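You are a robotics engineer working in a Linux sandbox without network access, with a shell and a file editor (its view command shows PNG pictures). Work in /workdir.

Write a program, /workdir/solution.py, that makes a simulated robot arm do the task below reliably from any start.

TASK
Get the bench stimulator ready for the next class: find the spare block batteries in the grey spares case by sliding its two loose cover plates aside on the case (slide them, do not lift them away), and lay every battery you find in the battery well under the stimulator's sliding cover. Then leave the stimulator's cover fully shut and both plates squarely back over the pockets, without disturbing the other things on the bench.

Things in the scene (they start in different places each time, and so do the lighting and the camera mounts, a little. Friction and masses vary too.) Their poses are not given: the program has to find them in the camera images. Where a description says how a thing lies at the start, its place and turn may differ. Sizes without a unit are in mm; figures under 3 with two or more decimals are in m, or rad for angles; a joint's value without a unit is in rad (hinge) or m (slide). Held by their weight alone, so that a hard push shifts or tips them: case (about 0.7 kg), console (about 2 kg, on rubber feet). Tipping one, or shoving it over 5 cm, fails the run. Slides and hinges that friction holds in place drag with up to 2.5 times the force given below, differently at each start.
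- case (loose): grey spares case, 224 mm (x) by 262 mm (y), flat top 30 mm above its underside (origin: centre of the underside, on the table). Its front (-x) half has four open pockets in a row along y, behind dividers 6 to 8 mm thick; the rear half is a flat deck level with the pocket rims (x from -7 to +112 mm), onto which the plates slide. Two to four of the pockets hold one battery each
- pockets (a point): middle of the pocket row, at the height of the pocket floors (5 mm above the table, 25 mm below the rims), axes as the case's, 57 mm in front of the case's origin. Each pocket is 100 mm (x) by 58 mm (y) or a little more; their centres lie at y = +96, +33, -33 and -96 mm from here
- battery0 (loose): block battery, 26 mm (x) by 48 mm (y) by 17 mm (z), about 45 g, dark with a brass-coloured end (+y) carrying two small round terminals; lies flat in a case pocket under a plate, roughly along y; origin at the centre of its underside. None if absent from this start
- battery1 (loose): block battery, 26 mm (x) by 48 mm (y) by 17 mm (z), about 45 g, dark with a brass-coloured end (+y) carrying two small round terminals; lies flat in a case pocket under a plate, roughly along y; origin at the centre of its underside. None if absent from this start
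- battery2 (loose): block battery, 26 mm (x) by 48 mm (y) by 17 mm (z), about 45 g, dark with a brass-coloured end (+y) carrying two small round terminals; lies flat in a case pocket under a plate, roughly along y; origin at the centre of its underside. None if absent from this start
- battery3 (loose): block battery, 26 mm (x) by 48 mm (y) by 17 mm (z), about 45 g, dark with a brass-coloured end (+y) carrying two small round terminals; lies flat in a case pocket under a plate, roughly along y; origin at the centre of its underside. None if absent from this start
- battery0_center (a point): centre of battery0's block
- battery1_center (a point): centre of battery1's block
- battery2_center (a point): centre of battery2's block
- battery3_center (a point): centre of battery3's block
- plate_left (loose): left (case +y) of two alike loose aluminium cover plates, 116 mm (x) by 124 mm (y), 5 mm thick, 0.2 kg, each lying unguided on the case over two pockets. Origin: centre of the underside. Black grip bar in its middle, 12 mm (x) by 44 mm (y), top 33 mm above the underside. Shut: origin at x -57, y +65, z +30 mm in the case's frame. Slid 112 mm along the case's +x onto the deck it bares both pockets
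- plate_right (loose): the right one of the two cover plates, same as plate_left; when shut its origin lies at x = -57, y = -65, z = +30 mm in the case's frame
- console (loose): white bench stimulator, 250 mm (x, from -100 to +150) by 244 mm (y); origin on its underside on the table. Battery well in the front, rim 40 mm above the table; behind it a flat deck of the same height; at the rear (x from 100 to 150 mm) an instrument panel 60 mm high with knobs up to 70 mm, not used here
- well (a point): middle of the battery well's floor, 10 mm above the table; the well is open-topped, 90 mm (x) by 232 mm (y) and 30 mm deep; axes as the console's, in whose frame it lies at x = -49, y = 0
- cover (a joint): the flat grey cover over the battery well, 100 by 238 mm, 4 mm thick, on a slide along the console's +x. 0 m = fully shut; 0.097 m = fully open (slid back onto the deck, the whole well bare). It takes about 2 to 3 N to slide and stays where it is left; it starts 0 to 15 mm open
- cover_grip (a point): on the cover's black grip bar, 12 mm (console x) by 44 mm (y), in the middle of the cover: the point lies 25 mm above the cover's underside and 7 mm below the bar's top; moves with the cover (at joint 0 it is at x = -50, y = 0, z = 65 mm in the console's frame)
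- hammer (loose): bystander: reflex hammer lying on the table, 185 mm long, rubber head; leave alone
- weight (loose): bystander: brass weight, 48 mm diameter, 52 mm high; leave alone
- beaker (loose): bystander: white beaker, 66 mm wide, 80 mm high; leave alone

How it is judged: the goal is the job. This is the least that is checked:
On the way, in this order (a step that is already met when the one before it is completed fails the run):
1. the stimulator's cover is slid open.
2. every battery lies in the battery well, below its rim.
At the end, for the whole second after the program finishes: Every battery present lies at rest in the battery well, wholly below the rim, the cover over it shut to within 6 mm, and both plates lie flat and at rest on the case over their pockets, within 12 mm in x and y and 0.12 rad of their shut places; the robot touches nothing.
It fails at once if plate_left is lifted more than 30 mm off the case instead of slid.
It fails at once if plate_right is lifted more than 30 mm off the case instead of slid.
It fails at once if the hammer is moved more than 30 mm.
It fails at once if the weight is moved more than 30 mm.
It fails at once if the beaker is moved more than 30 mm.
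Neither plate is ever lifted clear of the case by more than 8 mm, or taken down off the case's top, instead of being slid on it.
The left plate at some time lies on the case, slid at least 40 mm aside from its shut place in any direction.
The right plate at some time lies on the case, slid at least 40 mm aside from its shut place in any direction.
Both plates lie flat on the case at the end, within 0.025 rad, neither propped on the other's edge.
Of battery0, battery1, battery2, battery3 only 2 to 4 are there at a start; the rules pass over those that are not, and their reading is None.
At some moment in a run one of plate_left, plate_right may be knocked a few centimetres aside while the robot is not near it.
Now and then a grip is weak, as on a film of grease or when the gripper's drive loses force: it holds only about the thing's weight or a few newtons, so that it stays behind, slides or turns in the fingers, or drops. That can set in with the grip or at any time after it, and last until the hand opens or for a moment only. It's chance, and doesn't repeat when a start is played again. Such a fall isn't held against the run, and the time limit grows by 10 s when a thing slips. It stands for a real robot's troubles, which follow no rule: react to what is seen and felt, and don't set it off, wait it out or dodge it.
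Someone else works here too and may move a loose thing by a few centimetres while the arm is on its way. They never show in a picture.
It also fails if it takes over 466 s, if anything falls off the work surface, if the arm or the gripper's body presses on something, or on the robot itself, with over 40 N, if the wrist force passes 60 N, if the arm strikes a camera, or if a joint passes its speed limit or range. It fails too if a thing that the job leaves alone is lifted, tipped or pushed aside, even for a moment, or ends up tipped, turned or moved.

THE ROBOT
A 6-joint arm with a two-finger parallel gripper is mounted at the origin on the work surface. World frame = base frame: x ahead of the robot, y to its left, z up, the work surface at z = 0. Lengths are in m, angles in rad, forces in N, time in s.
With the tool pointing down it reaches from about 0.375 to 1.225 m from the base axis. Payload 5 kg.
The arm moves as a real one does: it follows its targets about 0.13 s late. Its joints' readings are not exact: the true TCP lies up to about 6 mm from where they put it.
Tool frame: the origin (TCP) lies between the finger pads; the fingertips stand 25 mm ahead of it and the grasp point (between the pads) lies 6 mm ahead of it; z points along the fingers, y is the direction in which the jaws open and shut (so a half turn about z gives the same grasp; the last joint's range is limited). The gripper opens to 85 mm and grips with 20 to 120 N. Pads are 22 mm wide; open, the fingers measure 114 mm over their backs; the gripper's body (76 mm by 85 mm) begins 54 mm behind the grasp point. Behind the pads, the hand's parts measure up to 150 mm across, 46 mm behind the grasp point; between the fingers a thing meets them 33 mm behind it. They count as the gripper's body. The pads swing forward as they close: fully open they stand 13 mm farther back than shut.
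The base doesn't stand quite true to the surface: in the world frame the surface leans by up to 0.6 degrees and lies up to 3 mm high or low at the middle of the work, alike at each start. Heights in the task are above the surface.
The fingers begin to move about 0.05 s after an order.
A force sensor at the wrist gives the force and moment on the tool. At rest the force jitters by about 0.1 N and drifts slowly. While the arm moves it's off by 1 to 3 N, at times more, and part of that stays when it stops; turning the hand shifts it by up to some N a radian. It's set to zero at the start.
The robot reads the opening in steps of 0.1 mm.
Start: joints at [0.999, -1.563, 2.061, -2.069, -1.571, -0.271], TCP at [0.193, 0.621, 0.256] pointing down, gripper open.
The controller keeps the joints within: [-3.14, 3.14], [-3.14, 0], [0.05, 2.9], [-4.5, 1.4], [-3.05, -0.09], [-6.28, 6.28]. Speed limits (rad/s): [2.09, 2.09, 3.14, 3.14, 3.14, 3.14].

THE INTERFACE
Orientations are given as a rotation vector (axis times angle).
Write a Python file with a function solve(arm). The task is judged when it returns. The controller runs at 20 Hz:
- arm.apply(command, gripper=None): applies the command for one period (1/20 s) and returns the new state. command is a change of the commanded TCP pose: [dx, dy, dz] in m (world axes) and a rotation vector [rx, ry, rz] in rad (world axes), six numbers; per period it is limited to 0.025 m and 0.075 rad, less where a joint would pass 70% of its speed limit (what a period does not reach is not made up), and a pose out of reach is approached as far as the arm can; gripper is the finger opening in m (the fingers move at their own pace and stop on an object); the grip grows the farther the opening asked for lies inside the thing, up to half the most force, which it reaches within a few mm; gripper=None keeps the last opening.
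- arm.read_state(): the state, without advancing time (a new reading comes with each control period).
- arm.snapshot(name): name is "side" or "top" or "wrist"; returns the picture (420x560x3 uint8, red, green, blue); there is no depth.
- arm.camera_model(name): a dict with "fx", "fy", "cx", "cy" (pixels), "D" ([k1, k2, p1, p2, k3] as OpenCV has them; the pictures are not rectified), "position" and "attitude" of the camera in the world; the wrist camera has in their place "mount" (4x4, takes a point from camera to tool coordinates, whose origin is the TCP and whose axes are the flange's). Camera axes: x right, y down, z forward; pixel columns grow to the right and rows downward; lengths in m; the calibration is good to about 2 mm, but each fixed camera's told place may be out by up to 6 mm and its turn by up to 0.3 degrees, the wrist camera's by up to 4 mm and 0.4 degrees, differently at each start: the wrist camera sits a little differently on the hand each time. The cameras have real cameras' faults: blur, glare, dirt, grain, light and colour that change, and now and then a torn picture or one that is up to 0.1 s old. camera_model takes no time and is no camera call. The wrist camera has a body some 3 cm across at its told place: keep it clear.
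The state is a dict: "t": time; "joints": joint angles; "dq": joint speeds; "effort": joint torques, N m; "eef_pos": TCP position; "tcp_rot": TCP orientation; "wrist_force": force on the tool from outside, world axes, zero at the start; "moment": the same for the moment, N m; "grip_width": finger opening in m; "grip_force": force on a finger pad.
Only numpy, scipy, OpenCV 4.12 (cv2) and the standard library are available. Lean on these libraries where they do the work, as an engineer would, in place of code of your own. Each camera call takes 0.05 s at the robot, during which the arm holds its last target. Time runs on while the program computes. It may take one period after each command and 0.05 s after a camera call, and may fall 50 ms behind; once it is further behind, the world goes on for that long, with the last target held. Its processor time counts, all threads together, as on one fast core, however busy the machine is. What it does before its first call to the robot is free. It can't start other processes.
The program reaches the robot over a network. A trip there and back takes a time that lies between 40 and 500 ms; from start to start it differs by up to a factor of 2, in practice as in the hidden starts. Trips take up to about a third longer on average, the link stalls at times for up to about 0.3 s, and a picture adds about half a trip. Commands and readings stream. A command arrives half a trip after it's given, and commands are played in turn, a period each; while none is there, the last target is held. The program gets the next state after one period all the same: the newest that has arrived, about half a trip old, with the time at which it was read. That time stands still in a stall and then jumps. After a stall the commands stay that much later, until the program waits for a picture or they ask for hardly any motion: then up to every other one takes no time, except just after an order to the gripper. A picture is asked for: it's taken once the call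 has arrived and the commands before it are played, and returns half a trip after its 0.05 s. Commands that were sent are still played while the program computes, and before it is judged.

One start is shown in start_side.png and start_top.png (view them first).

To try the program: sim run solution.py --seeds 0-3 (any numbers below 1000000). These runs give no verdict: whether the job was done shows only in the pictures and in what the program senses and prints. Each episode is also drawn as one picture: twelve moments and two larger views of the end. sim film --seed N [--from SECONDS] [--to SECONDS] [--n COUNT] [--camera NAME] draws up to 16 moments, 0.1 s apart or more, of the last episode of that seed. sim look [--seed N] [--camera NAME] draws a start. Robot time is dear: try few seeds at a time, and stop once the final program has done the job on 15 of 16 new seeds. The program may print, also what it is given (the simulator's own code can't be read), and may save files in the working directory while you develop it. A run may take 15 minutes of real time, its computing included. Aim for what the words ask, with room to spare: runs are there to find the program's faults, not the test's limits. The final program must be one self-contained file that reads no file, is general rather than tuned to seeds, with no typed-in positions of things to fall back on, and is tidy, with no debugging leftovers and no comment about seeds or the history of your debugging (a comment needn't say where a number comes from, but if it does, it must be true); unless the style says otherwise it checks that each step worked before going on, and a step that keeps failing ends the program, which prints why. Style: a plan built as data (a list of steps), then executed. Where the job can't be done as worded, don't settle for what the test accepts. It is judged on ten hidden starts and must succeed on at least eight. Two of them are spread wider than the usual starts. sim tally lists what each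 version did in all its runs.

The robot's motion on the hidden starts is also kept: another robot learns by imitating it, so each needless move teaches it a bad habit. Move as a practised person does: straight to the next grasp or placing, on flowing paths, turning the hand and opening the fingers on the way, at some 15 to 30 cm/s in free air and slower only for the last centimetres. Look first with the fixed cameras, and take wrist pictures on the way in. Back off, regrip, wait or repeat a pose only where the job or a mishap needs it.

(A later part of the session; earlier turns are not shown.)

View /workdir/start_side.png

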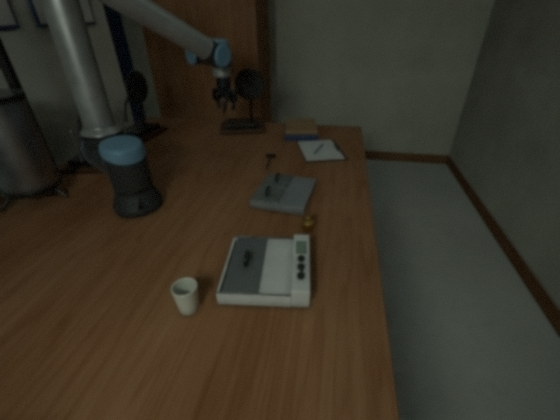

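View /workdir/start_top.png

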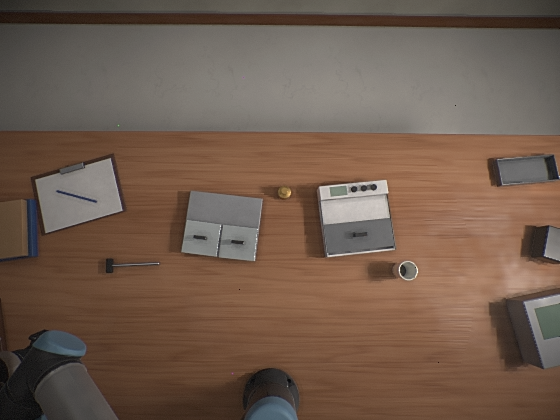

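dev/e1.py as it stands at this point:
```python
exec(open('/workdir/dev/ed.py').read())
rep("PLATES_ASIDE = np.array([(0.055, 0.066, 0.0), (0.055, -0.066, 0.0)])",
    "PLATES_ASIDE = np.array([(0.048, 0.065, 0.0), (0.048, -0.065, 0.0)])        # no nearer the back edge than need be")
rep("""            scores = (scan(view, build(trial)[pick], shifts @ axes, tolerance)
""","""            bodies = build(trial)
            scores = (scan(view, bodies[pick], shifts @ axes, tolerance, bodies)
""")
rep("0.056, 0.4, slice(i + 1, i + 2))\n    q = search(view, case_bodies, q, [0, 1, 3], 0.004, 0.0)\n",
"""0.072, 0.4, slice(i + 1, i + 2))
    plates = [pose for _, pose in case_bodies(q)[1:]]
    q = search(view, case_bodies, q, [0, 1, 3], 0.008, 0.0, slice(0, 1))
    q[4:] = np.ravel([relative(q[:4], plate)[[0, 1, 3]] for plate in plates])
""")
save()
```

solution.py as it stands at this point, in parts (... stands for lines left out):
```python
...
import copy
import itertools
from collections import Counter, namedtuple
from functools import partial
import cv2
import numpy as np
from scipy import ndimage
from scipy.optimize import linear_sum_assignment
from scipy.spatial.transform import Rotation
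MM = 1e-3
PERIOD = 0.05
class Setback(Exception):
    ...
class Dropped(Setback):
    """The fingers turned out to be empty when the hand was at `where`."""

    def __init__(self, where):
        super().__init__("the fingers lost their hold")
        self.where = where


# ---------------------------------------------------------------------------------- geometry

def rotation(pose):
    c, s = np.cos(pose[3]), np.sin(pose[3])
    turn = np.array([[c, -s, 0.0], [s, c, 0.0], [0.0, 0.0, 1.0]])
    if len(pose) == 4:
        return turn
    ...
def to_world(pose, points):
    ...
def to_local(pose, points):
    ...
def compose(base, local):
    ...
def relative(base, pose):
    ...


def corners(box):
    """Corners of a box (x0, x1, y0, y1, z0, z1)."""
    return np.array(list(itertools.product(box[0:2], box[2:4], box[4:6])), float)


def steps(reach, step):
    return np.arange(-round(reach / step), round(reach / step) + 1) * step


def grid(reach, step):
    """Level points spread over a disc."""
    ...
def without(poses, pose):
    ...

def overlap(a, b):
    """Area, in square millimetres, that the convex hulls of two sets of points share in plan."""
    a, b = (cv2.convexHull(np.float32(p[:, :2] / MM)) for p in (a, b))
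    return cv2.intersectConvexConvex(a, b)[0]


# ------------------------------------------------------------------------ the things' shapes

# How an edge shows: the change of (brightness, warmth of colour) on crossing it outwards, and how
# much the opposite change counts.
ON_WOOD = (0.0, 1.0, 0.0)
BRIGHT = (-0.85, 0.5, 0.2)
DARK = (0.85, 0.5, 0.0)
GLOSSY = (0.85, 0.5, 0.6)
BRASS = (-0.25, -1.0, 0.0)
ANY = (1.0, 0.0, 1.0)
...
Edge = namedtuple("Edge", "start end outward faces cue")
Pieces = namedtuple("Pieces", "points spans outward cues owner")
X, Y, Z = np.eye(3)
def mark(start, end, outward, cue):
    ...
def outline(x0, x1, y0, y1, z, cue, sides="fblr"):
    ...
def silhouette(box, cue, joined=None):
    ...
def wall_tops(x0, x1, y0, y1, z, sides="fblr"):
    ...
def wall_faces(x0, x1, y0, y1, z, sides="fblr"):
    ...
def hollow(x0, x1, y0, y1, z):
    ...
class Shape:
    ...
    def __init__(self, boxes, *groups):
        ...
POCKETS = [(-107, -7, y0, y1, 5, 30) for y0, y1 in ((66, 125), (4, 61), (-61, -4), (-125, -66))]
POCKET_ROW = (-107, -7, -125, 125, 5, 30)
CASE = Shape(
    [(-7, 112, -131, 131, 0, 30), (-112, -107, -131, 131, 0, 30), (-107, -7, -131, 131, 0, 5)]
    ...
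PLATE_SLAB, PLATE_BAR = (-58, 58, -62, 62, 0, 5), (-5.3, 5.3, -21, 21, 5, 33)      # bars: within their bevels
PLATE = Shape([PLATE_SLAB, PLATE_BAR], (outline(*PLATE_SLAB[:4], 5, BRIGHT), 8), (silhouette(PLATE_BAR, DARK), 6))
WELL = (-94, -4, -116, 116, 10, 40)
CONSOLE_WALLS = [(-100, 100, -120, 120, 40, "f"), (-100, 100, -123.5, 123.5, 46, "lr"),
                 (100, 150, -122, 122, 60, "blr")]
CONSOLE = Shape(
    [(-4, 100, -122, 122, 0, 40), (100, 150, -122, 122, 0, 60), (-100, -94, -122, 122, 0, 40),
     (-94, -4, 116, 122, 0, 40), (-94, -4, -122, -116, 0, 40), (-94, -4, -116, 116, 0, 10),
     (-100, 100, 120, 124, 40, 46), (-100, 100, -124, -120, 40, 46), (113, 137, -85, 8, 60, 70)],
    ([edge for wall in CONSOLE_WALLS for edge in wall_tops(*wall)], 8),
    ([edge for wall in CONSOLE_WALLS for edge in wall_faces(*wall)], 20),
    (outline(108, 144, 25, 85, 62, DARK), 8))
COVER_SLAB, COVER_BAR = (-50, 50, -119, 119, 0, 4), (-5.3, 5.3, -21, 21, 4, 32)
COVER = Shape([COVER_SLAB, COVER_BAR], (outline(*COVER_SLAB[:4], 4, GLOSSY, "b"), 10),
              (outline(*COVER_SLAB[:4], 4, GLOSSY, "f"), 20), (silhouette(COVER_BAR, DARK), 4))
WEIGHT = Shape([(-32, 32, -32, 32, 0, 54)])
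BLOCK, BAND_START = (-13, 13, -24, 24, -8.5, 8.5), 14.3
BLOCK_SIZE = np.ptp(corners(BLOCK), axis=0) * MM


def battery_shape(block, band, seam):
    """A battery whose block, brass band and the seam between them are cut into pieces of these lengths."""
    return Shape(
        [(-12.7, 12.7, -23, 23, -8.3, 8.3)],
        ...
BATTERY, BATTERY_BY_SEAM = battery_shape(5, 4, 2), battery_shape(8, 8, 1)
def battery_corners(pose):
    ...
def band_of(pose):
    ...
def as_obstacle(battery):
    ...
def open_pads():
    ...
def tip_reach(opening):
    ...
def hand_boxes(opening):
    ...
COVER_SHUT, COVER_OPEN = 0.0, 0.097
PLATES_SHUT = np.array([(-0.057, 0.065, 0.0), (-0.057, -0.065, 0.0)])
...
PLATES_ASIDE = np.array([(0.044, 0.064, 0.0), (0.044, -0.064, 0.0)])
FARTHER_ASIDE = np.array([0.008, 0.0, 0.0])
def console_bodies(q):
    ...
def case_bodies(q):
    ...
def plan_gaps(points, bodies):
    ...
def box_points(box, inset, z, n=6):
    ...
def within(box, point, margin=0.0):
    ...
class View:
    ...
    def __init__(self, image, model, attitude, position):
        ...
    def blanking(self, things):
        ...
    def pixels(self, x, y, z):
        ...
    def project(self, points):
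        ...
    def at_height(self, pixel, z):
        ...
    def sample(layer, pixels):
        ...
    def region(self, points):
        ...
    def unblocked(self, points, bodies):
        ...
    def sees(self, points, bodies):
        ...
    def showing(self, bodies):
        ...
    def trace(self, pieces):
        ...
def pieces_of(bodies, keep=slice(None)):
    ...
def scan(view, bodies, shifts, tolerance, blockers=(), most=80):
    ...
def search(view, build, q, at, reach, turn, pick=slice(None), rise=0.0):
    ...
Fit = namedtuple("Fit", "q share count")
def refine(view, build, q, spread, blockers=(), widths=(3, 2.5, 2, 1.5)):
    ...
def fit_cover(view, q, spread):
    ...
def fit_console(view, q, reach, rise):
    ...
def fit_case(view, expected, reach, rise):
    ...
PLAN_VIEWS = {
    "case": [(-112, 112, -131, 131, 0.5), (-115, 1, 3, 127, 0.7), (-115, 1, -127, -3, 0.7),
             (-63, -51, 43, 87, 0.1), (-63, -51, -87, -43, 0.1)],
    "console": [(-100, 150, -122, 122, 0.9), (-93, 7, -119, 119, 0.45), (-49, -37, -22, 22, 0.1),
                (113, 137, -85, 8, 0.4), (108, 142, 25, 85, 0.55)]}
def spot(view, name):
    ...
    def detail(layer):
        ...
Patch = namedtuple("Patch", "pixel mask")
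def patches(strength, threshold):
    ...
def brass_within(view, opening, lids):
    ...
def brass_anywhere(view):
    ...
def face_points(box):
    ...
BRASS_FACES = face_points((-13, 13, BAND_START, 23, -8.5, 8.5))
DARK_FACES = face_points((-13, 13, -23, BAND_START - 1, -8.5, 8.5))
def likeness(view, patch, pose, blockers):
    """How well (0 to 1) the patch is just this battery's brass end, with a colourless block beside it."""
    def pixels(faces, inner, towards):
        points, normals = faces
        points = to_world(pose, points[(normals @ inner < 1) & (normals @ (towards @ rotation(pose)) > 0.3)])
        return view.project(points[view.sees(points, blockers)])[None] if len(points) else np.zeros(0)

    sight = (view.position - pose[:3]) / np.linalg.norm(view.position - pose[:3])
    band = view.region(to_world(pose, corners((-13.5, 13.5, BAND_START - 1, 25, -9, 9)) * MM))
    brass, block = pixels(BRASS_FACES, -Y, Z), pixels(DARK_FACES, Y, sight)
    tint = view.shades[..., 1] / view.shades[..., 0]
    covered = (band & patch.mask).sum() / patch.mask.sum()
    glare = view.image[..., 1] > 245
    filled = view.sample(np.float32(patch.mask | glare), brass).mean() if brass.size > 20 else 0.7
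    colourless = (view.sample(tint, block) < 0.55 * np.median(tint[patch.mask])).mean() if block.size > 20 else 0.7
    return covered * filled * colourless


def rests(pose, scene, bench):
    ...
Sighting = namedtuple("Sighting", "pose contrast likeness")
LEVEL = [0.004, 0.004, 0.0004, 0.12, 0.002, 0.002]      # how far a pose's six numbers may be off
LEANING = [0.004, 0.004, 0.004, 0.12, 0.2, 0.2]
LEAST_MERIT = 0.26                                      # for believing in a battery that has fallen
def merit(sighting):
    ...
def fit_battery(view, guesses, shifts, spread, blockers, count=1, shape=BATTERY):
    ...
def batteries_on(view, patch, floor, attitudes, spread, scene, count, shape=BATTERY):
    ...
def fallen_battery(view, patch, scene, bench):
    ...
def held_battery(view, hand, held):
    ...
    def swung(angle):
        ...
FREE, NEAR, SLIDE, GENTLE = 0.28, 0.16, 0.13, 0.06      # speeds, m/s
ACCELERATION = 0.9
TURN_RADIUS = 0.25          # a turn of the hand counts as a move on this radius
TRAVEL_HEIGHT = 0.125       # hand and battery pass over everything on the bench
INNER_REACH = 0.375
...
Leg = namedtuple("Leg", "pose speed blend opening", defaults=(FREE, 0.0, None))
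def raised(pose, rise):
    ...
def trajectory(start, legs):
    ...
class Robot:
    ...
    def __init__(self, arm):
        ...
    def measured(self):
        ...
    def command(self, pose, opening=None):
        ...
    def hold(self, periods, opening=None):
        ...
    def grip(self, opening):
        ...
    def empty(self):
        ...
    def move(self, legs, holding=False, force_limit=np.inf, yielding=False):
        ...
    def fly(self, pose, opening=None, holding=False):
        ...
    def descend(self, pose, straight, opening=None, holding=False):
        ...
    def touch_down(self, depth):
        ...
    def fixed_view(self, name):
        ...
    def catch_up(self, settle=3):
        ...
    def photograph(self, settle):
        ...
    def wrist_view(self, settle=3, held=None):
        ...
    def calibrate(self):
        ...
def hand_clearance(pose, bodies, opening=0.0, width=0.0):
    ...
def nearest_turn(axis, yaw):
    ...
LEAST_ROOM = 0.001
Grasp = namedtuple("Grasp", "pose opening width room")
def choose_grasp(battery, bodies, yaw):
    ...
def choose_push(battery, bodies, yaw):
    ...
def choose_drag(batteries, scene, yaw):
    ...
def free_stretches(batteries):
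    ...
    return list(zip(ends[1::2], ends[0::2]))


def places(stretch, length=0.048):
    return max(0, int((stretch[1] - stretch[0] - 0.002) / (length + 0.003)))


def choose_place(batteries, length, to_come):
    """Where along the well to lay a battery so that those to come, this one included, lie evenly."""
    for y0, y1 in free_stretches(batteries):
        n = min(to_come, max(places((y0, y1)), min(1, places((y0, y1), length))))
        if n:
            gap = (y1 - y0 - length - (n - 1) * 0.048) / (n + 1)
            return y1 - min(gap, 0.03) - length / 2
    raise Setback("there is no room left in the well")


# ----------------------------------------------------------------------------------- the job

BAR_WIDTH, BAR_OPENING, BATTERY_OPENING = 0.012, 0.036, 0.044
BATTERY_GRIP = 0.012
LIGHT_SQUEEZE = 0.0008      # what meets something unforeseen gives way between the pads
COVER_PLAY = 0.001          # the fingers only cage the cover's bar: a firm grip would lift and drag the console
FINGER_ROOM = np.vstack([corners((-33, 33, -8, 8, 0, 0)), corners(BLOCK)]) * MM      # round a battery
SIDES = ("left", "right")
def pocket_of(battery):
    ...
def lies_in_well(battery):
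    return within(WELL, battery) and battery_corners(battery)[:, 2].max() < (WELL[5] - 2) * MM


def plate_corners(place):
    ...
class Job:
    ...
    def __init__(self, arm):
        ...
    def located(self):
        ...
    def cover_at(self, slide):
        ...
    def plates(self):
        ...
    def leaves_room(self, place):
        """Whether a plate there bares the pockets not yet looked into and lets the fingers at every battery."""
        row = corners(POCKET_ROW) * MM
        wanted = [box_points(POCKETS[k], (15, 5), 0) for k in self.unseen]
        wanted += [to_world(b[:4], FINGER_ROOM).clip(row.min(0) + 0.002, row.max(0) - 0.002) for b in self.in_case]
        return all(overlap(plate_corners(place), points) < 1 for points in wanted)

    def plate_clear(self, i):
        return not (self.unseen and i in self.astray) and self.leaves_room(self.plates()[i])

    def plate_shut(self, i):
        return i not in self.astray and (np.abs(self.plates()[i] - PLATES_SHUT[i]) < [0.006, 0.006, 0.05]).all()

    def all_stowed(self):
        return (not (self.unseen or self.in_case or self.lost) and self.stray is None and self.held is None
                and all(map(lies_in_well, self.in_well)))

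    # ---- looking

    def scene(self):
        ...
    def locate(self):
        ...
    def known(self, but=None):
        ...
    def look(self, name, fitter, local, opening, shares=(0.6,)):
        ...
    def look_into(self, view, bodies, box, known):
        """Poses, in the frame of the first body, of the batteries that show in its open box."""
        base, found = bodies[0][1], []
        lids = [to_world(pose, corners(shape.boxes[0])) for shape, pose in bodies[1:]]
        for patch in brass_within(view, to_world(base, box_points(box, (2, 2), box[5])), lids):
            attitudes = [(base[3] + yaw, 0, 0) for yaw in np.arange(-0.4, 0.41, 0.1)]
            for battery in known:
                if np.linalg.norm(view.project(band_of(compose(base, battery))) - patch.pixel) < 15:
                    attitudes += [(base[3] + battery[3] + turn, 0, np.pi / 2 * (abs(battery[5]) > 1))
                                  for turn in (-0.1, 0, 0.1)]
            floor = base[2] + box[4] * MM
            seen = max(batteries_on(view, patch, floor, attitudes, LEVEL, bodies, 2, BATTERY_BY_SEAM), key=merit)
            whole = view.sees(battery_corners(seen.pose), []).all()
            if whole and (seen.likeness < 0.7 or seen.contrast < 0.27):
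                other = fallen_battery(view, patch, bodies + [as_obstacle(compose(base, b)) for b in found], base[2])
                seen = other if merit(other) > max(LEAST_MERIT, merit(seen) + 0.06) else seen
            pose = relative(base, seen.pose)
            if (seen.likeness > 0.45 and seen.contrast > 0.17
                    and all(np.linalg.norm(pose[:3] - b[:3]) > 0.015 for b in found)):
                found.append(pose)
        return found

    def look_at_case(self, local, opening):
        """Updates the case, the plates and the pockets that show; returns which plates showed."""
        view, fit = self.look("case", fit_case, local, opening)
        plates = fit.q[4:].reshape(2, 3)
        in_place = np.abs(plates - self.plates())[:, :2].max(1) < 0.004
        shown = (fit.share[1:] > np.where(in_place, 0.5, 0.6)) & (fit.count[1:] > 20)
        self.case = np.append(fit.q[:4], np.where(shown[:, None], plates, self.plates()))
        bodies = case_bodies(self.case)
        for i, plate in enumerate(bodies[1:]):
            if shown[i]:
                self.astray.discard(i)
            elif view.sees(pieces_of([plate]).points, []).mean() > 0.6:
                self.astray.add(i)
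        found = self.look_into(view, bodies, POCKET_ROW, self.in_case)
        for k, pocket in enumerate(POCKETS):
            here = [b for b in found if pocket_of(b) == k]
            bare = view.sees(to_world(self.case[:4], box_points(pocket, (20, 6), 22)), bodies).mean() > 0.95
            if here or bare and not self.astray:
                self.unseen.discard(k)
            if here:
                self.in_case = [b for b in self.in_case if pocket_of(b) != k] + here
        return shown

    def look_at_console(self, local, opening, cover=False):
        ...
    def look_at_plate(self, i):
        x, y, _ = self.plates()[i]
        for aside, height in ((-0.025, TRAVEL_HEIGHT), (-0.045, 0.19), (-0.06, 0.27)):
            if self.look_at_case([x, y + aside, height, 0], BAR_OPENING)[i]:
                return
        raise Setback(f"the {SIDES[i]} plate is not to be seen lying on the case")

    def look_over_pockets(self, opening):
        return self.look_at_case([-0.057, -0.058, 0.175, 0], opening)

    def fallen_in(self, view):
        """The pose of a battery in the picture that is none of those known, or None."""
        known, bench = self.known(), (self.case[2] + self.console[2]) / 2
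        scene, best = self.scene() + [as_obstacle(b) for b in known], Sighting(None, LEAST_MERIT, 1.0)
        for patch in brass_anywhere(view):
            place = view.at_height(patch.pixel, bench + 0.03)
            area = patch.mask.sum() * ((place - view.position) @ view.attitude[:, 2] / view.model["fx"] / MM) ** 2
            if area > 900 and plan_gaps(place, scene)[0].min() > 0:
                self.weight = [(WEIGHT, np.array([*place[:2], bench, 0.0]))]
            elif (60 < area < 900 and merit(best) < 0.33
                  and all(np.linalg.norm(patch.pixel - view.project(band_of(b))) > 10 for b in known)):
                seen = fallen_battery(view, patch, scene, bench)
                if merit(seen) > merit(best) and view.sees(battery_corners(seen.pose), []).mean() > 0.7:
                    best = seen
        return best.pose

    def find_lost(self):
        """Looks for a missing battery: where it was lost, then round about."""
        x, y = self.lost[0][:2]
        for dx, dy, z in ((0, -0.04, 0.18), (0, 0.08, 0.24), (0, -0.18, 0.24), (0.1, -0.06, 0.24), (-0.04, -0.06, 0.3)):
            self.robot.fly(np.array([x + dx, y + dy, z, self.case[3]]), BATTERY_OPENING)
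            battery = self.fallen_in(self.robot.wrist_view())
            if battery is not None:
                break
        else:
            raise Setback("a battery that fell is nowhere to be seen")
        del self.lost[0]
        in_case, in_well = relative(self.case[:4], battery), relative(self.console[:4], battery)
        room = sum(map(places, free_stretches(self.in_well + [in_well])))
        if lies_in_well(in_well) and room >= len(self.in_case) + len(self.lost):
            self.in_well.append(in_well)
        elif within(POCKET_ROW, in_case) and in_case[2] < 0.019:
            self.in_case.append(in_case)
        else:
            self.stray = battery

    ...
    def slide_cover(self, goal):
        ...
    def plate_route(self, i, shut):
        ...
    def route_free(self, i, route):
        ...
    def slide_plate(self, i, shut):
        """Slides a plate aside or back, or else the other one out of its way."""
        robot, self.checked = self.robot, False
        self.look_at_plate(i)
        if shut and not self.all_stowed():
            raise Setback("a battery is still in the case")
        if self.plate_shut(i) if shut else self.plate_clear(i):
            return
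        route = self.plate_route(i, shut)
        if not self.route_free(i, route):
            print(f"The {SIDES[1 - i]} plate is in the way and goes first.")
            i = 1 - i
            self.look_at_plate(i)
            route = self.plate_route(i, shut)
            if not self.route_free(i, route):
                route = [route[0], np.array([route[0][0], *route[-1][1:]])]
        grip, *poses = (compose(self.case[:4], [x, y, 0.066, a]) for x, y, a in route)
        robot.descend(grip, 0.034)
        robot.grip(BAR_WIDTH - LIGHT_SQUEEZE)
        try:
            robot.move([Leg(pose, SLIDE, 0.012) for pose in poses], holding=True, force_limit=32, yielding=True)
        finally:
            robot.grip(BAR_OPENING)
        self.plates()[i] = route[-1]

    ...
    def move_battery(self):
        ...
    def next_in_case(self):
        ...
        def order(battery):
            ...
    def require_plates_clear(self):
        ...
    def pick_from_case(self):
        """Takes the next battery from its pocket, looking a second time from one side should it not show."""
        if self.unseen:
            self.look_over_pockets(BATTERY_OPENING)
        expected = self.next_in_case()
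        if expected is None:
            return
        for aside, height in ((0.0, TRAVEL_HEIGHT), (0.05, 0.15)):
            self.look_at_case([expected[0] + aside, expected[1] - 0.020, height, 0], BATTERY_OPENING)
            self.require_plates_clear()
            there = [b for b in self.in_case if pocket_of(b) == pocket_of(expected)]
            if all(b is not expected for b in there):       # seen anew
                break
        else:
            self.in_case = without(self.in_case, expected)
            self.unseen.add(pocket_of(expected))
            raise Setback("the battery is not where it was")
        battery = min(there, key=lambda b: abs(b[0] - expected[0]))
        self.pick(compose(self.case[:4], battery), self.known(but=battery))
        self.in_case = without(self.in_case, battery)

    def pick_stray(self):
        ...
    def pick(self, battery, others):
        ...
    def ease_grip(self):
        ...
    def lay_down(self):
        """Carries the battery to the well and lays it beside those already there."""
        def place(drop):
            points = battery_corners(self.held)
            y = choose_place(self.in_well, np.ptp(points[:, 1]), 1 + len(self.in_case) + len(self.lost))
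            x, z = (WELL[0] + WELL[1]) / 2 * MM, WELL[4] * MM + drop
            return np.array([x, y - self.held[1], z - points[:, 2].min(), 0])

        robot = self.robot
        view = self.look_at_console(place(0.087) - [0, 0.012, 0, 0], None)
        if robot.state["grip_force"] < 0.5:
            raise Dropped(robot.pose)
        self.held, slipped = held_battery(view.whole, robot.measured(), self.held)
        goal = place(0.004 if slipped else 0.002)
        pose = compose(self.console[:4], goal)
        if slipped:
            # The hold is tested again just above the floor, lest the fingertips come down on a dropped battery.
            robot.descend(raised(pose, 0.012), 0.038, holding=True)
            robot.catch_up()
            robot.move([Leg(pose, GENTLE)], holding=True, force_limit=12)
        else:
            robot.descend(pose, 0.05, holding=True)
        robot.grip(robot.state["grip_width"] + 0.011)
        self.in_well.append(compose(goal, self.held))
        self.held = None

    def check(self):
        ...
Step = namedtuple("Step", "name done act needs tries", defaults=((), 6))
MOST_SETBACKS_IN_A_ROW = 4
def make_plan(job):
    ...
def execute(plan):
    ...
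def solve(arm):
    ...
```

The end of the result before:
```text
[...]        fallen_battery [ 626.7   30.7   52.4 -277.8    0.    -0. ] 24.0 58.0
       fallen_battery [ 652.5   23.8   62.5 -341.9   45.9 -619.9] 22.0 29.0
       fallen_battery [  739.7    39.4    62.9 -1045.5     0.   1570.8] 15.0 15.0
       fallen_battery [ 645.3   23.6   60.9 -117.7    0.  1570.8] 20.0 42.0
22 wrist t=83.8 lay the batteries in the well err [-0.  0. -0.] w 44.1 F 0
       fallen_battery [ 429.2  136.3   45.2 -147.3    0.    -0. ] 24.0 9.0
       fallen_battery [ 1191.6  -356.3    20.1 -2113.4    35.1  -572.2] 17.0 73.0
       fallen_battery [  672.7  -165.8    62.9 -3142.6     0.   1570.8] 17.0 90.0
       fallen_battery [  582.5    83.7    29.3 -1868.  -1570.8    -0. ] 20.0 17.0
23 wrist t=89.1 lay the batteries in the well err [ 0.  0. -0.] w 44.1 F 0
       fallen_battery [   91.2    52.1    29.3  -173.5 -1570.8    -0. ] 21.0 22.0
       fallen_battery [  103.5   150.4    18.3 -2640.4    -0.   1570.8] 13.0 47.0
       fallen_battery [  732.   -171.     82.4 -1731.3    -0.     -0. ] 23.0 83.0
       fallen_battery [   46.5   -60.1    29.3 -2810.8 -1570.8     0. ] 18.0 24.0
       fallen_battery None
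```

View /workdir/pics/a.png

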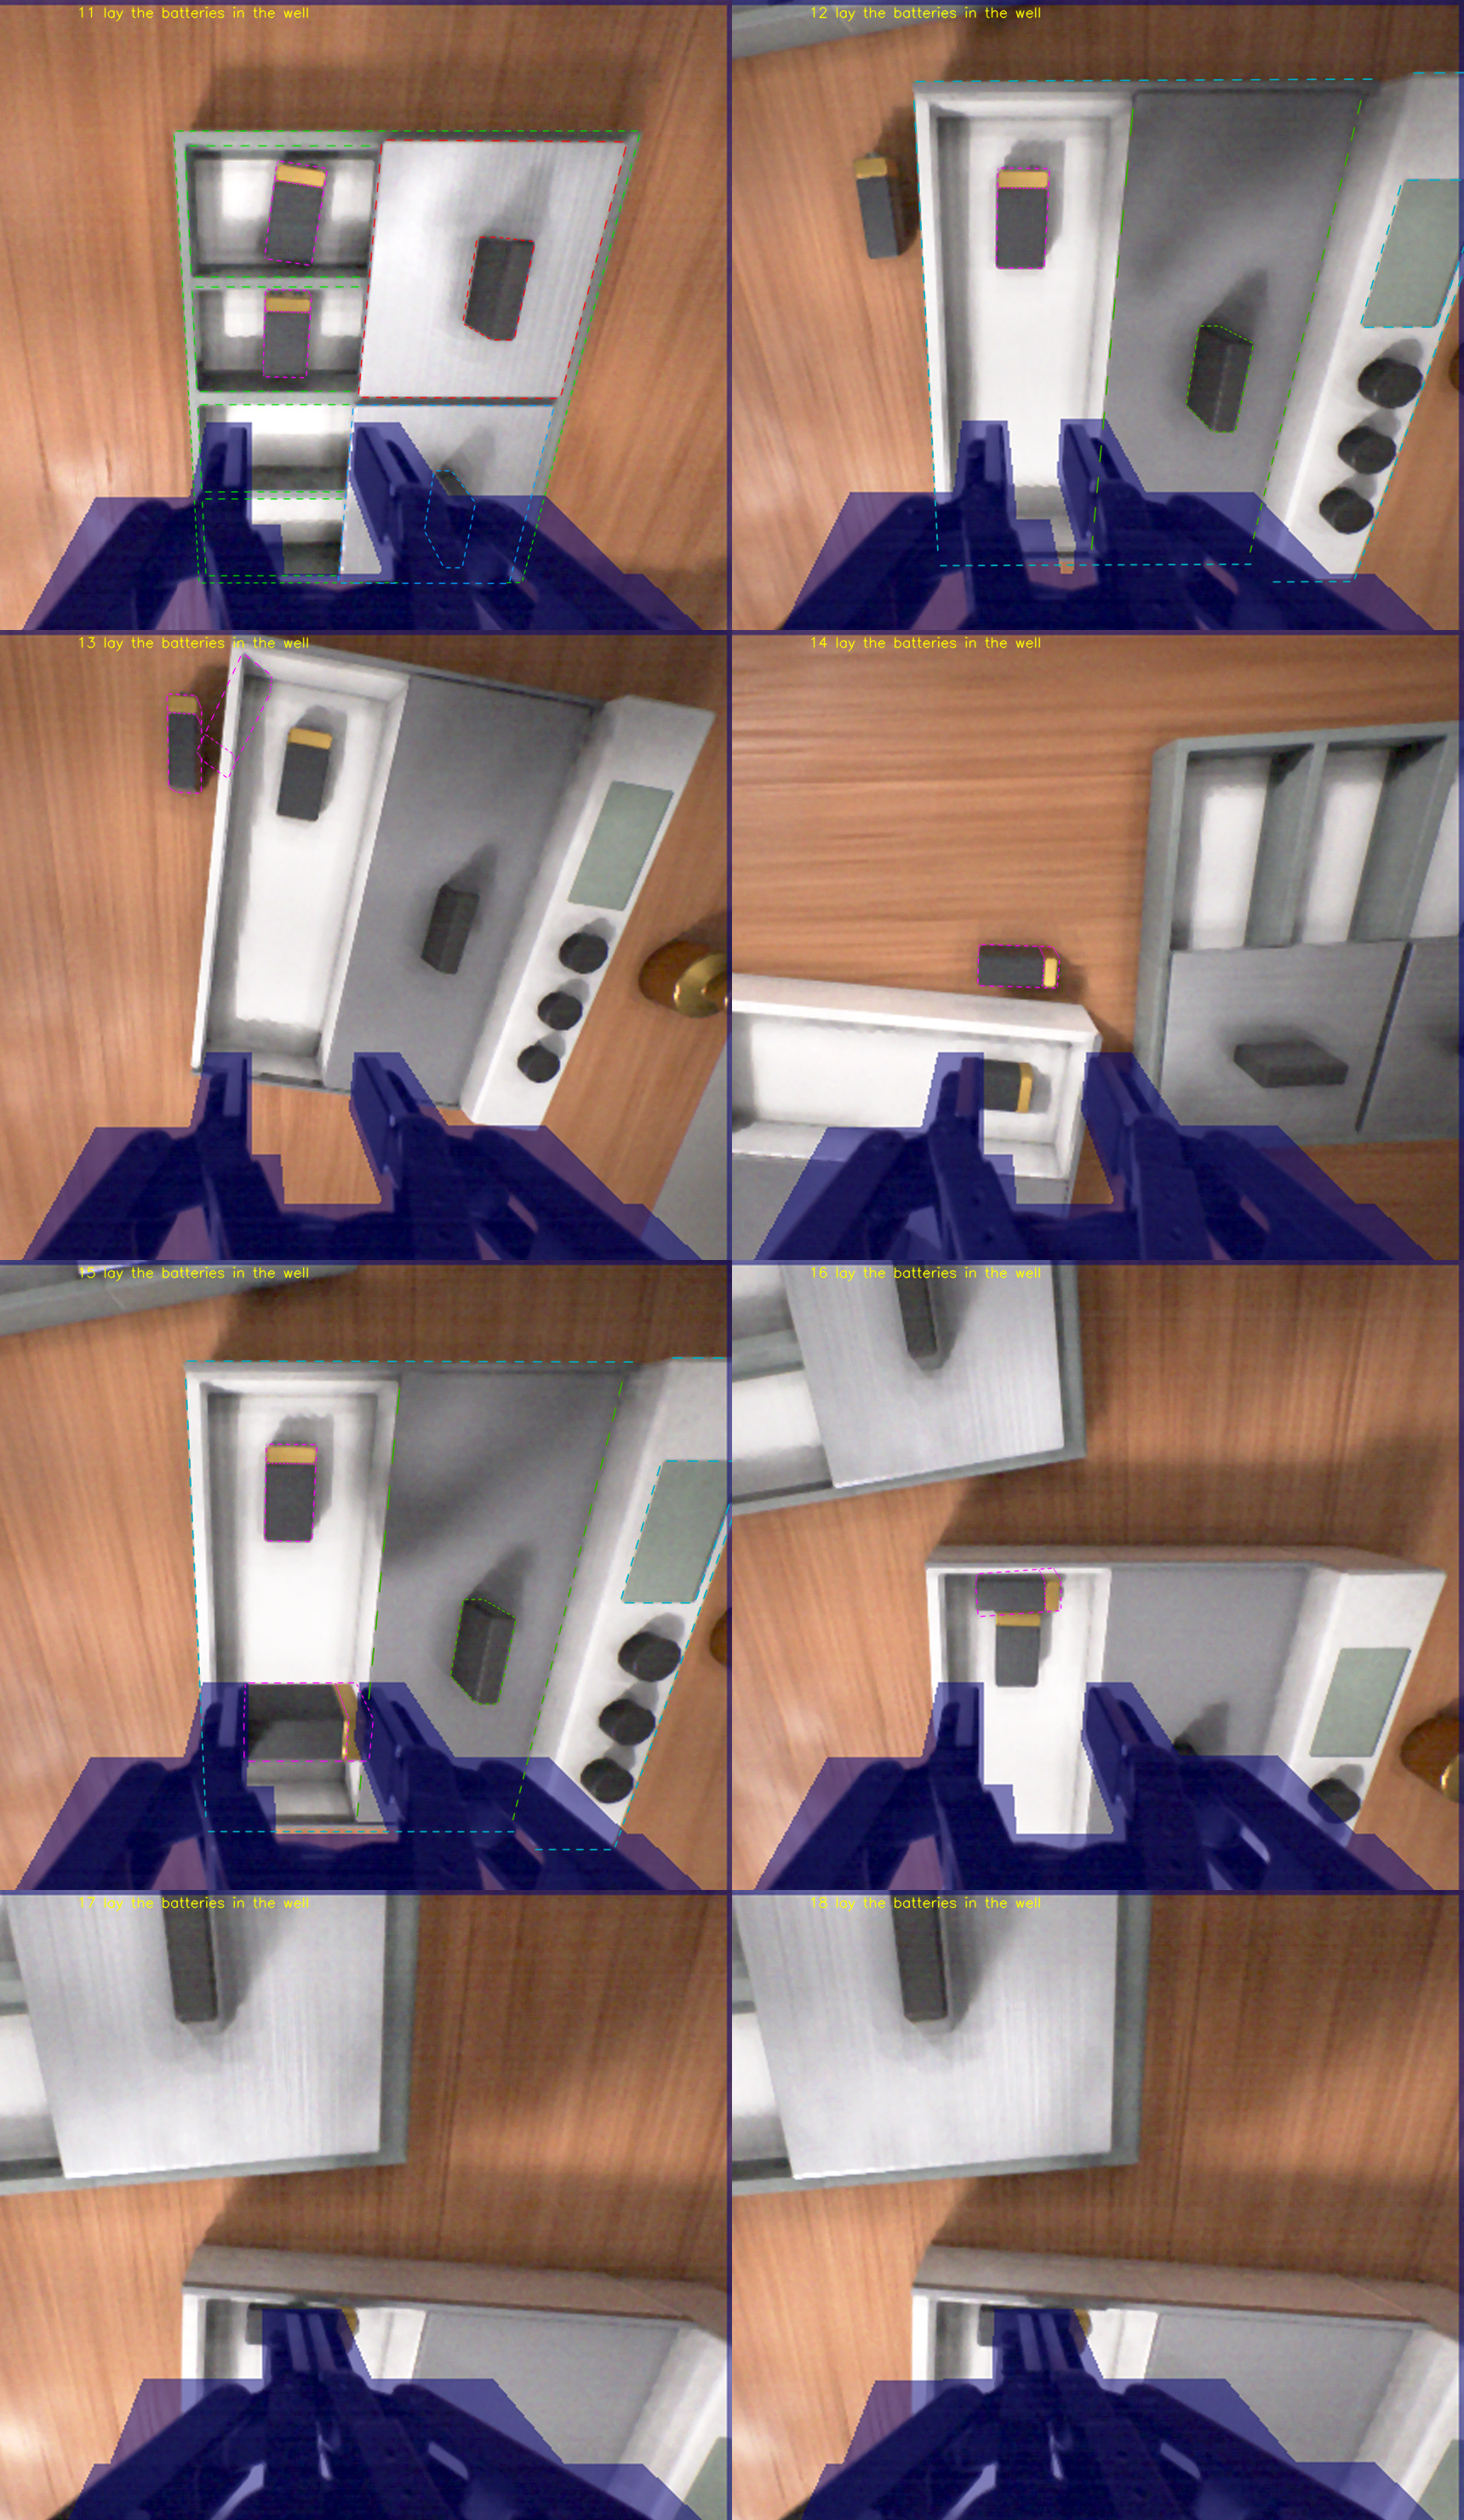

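```bash
cd /workdir && cat > dev/e14.py <<'E'
exec(open('/workdir/dev/ed.py').read())
between("def choose_place(","# ------------------------------------",'''def choose_place(batteries, length, to_come):
    """Where along the well to lay a battery so that those to come, this one included, lie evenly."""
    for need in (max(length, 0.048), max(length, 0.028)):
        for y0, y1 in free_stretches(batteries):
            if n := min(to_come, places((y0, y1), need)):
                return y1 - min((y1 - y0 - n * need) / (n + 1), 0.03) - need / 2
    raise Setback("there is no room left in the well")


''')
rep("(WELL[5] - 2) * MM","(WELL[5] - 1) * MM")
rep("self.in_well.append(compose(goal, self.held))","self.in_well.append(compose(place(0.0), self.held))")
rep("""        goal = place(0.004 if slipped else 0.002)
        pose = compose(self.console[:4], goal)
""","""        pose = compose(self.console[:4], place(0.004 if slipped else 0.002))
""")
rep("seen.contrast > 0.17","seen.contrast > 0.14")
# hysteresis
between("    def plate_clear(","    def all_stowed(",'''    def plate_clear(self, i, margin=0.0):
        return not (self.unseen and i in self.astray) and self.leaves_room(self.plates()[i] - margin * X)

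    def plate_shut(self, i, margin=0.0):
        off = np.abs(self.plates()[i] - PLATES_SHUT[i]) * [1, 1, 0.12]
        return i not in self.astray and off.max() < 0.006 - margin

''')
rep("        if self.plate_shut(i) if shut else self.plate_clear(i):\n","        if (self.plate_shut if shut else self.plate_clear)(i, margin=0.003):\n")
rep("""            if here:
                self.in_case = [b for b in self.in_case if pocket_of(b) != k] + here
""","""            if here:
                elsewhere = [b for b in self.in_case if pocket_of(b) != k]
                if len(elsewhere + here) > len(self.in_case):
                    self.lost = self.lost[1:]
                self.in_case = elsewhere + here
""")
rep('''    def look_over_pockets(''','''    def look_into_pocket(self, place, aside=0.0, height=TRAVEL_HEIGHT):
        self.look_at_case([place[0] + aside, place[1] - 0.020, height, 0], BATTERY_OPENING)
        self.require_plates_clear()

    def look_over_pockets(''')
rep("""            self.look_at_case([expected[0] + aside, expected[1] - 0.020, height, 0], BATTERY_OPENING)
            self.require_plates_clear()
""","""            self.look_into_pocket(expected, aside, height)
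""")
rep('''        """Looks for a missing battery: where it was lost, then round about."""
        x, y = self.lost[0][:2]
''','''        """Looks for a missing battery: in the pocket over which it was lost, if any, then round about."""
        place, missing = to_local(self.case[:4], self.lost[0]), len(self.lost)
        if within(POCKET_ROW, place):
            self.unseen.add(pocket_of(place))
            self.look_into_pocket(place)
            if len(self.lost) < missing:
                return
        x, y = self.lost[0][:2]
''')
rep("""        for patch in brass_anywhere(view):
""","""        for patch in brass_anywhere(view.blanking([to_world(b, corners(BAND) * 1.1 * MM) for b in known])):
""")
rep("""            elif (60 < area < 900 and merit(best) < 0.33
                  and all(np.linalg.norm(patch.pixel - view.project(band_of(b))) > 10 for b in known)):
""","""            elif 60 < area < 900 and merit(best) < 0.33:
""")
rep("corners((-13.5, 13.5, BAND_START - 1, 25, -9, 9)) * MM))","corners(BAND) * MM))")
rep("BLOCK_SIZE = np.ptp","BAND = (-13.5, 13.5, BAND_START - 1, 25, -9, 9)         # round the brass end and its terminals\nBLOCK_SIZE = np.ptp")
rep("corners(BAND) * 1.1 * MM) for b in known]","widened(BAND, 2)) for b in known]")
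rep("def steps(reach","""def widened(box, margin):
    \"\"\"Corners, in metres, of a box given in millimetres, with a margin all round.\"\"\"
    return corners(np.add(box, [-margin, margin] * 3)) * MM


def steps(reach""")
rep("row = corners(POCKET_ROW) * MM","row = widened(POCKET_ROW, -2)")
rep(".clip(row.min(0) + 0.002, row.max(0) - 0.002)",".clip(row.min(0), row.max(0))")
save()
E
cp solution.py dev/prev.py; python3 dev/e14.py; awk 'length>120{print FILENAME": "FNR": "length}' solution.py; for k in 0 1 2 3; do OMP_NUM_THREADS=1 python3 dev/t21.py $k > /tmp/o$k 2>&1 & done; wait; cat /tmp/o[0-3]
```

```text
r_4332175.pkl 21 lay the batt ['fallen_battery']
   old []
   new [[584, 36, 27, -1789, 0, 1571]]
r_4332175.pkl 22 lay the batt ['fallen_battery']
   old []
   new [[584, 36, 27, -1728, 0, 1571]]
r_4332175.pkl 23 lay the batt ['fallen_battery']
   old []
   new [[583, 38, 27, -1553, 0, 1571]]
r_4332175.pkl 26 lay the batt ['fallen_battery']
   old []
   new [[584, 35, 27, -1736, 0, 1571]]
r_4332175.pkl 27 lay the batt ['fallen_battery']
   old []
   new [[584, 35, 27, -1721, 0, 1571]]
r_4332175.pkl 29 lay the batt []
   old []
   new [[585, 32, 27, -1610, 0, 1571]]
r_4332175.pkl 31 lay the batt ['fallen_battery']
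   old []
   new [[584, 37, 27, -1507, 0, 1571]]
spread [ 1.5  0.3 16.4] [12.3  1.8 39. ]
spread [ 0.6  0.4 21.5] [ 1.3  0.6 58.5]
r_4403216.pkl 10 lay the batt ['fit_case']
   old [[-54, 33, 13, 178, 0, 0], [-53, 95, 13, -178, 0, 0]]
   new [[-46, -103, 14, 200, 0, 0], [-54, 33, 13, 178, 0, 0], [-53, 95, 13, -178, 0, 0]]
spread [ 0.7  0.4 20.2] [ 1.6  0.6 39.6]
spread [ 0.9  0.4 18.2] [ 5.5  2.  58.7]
```

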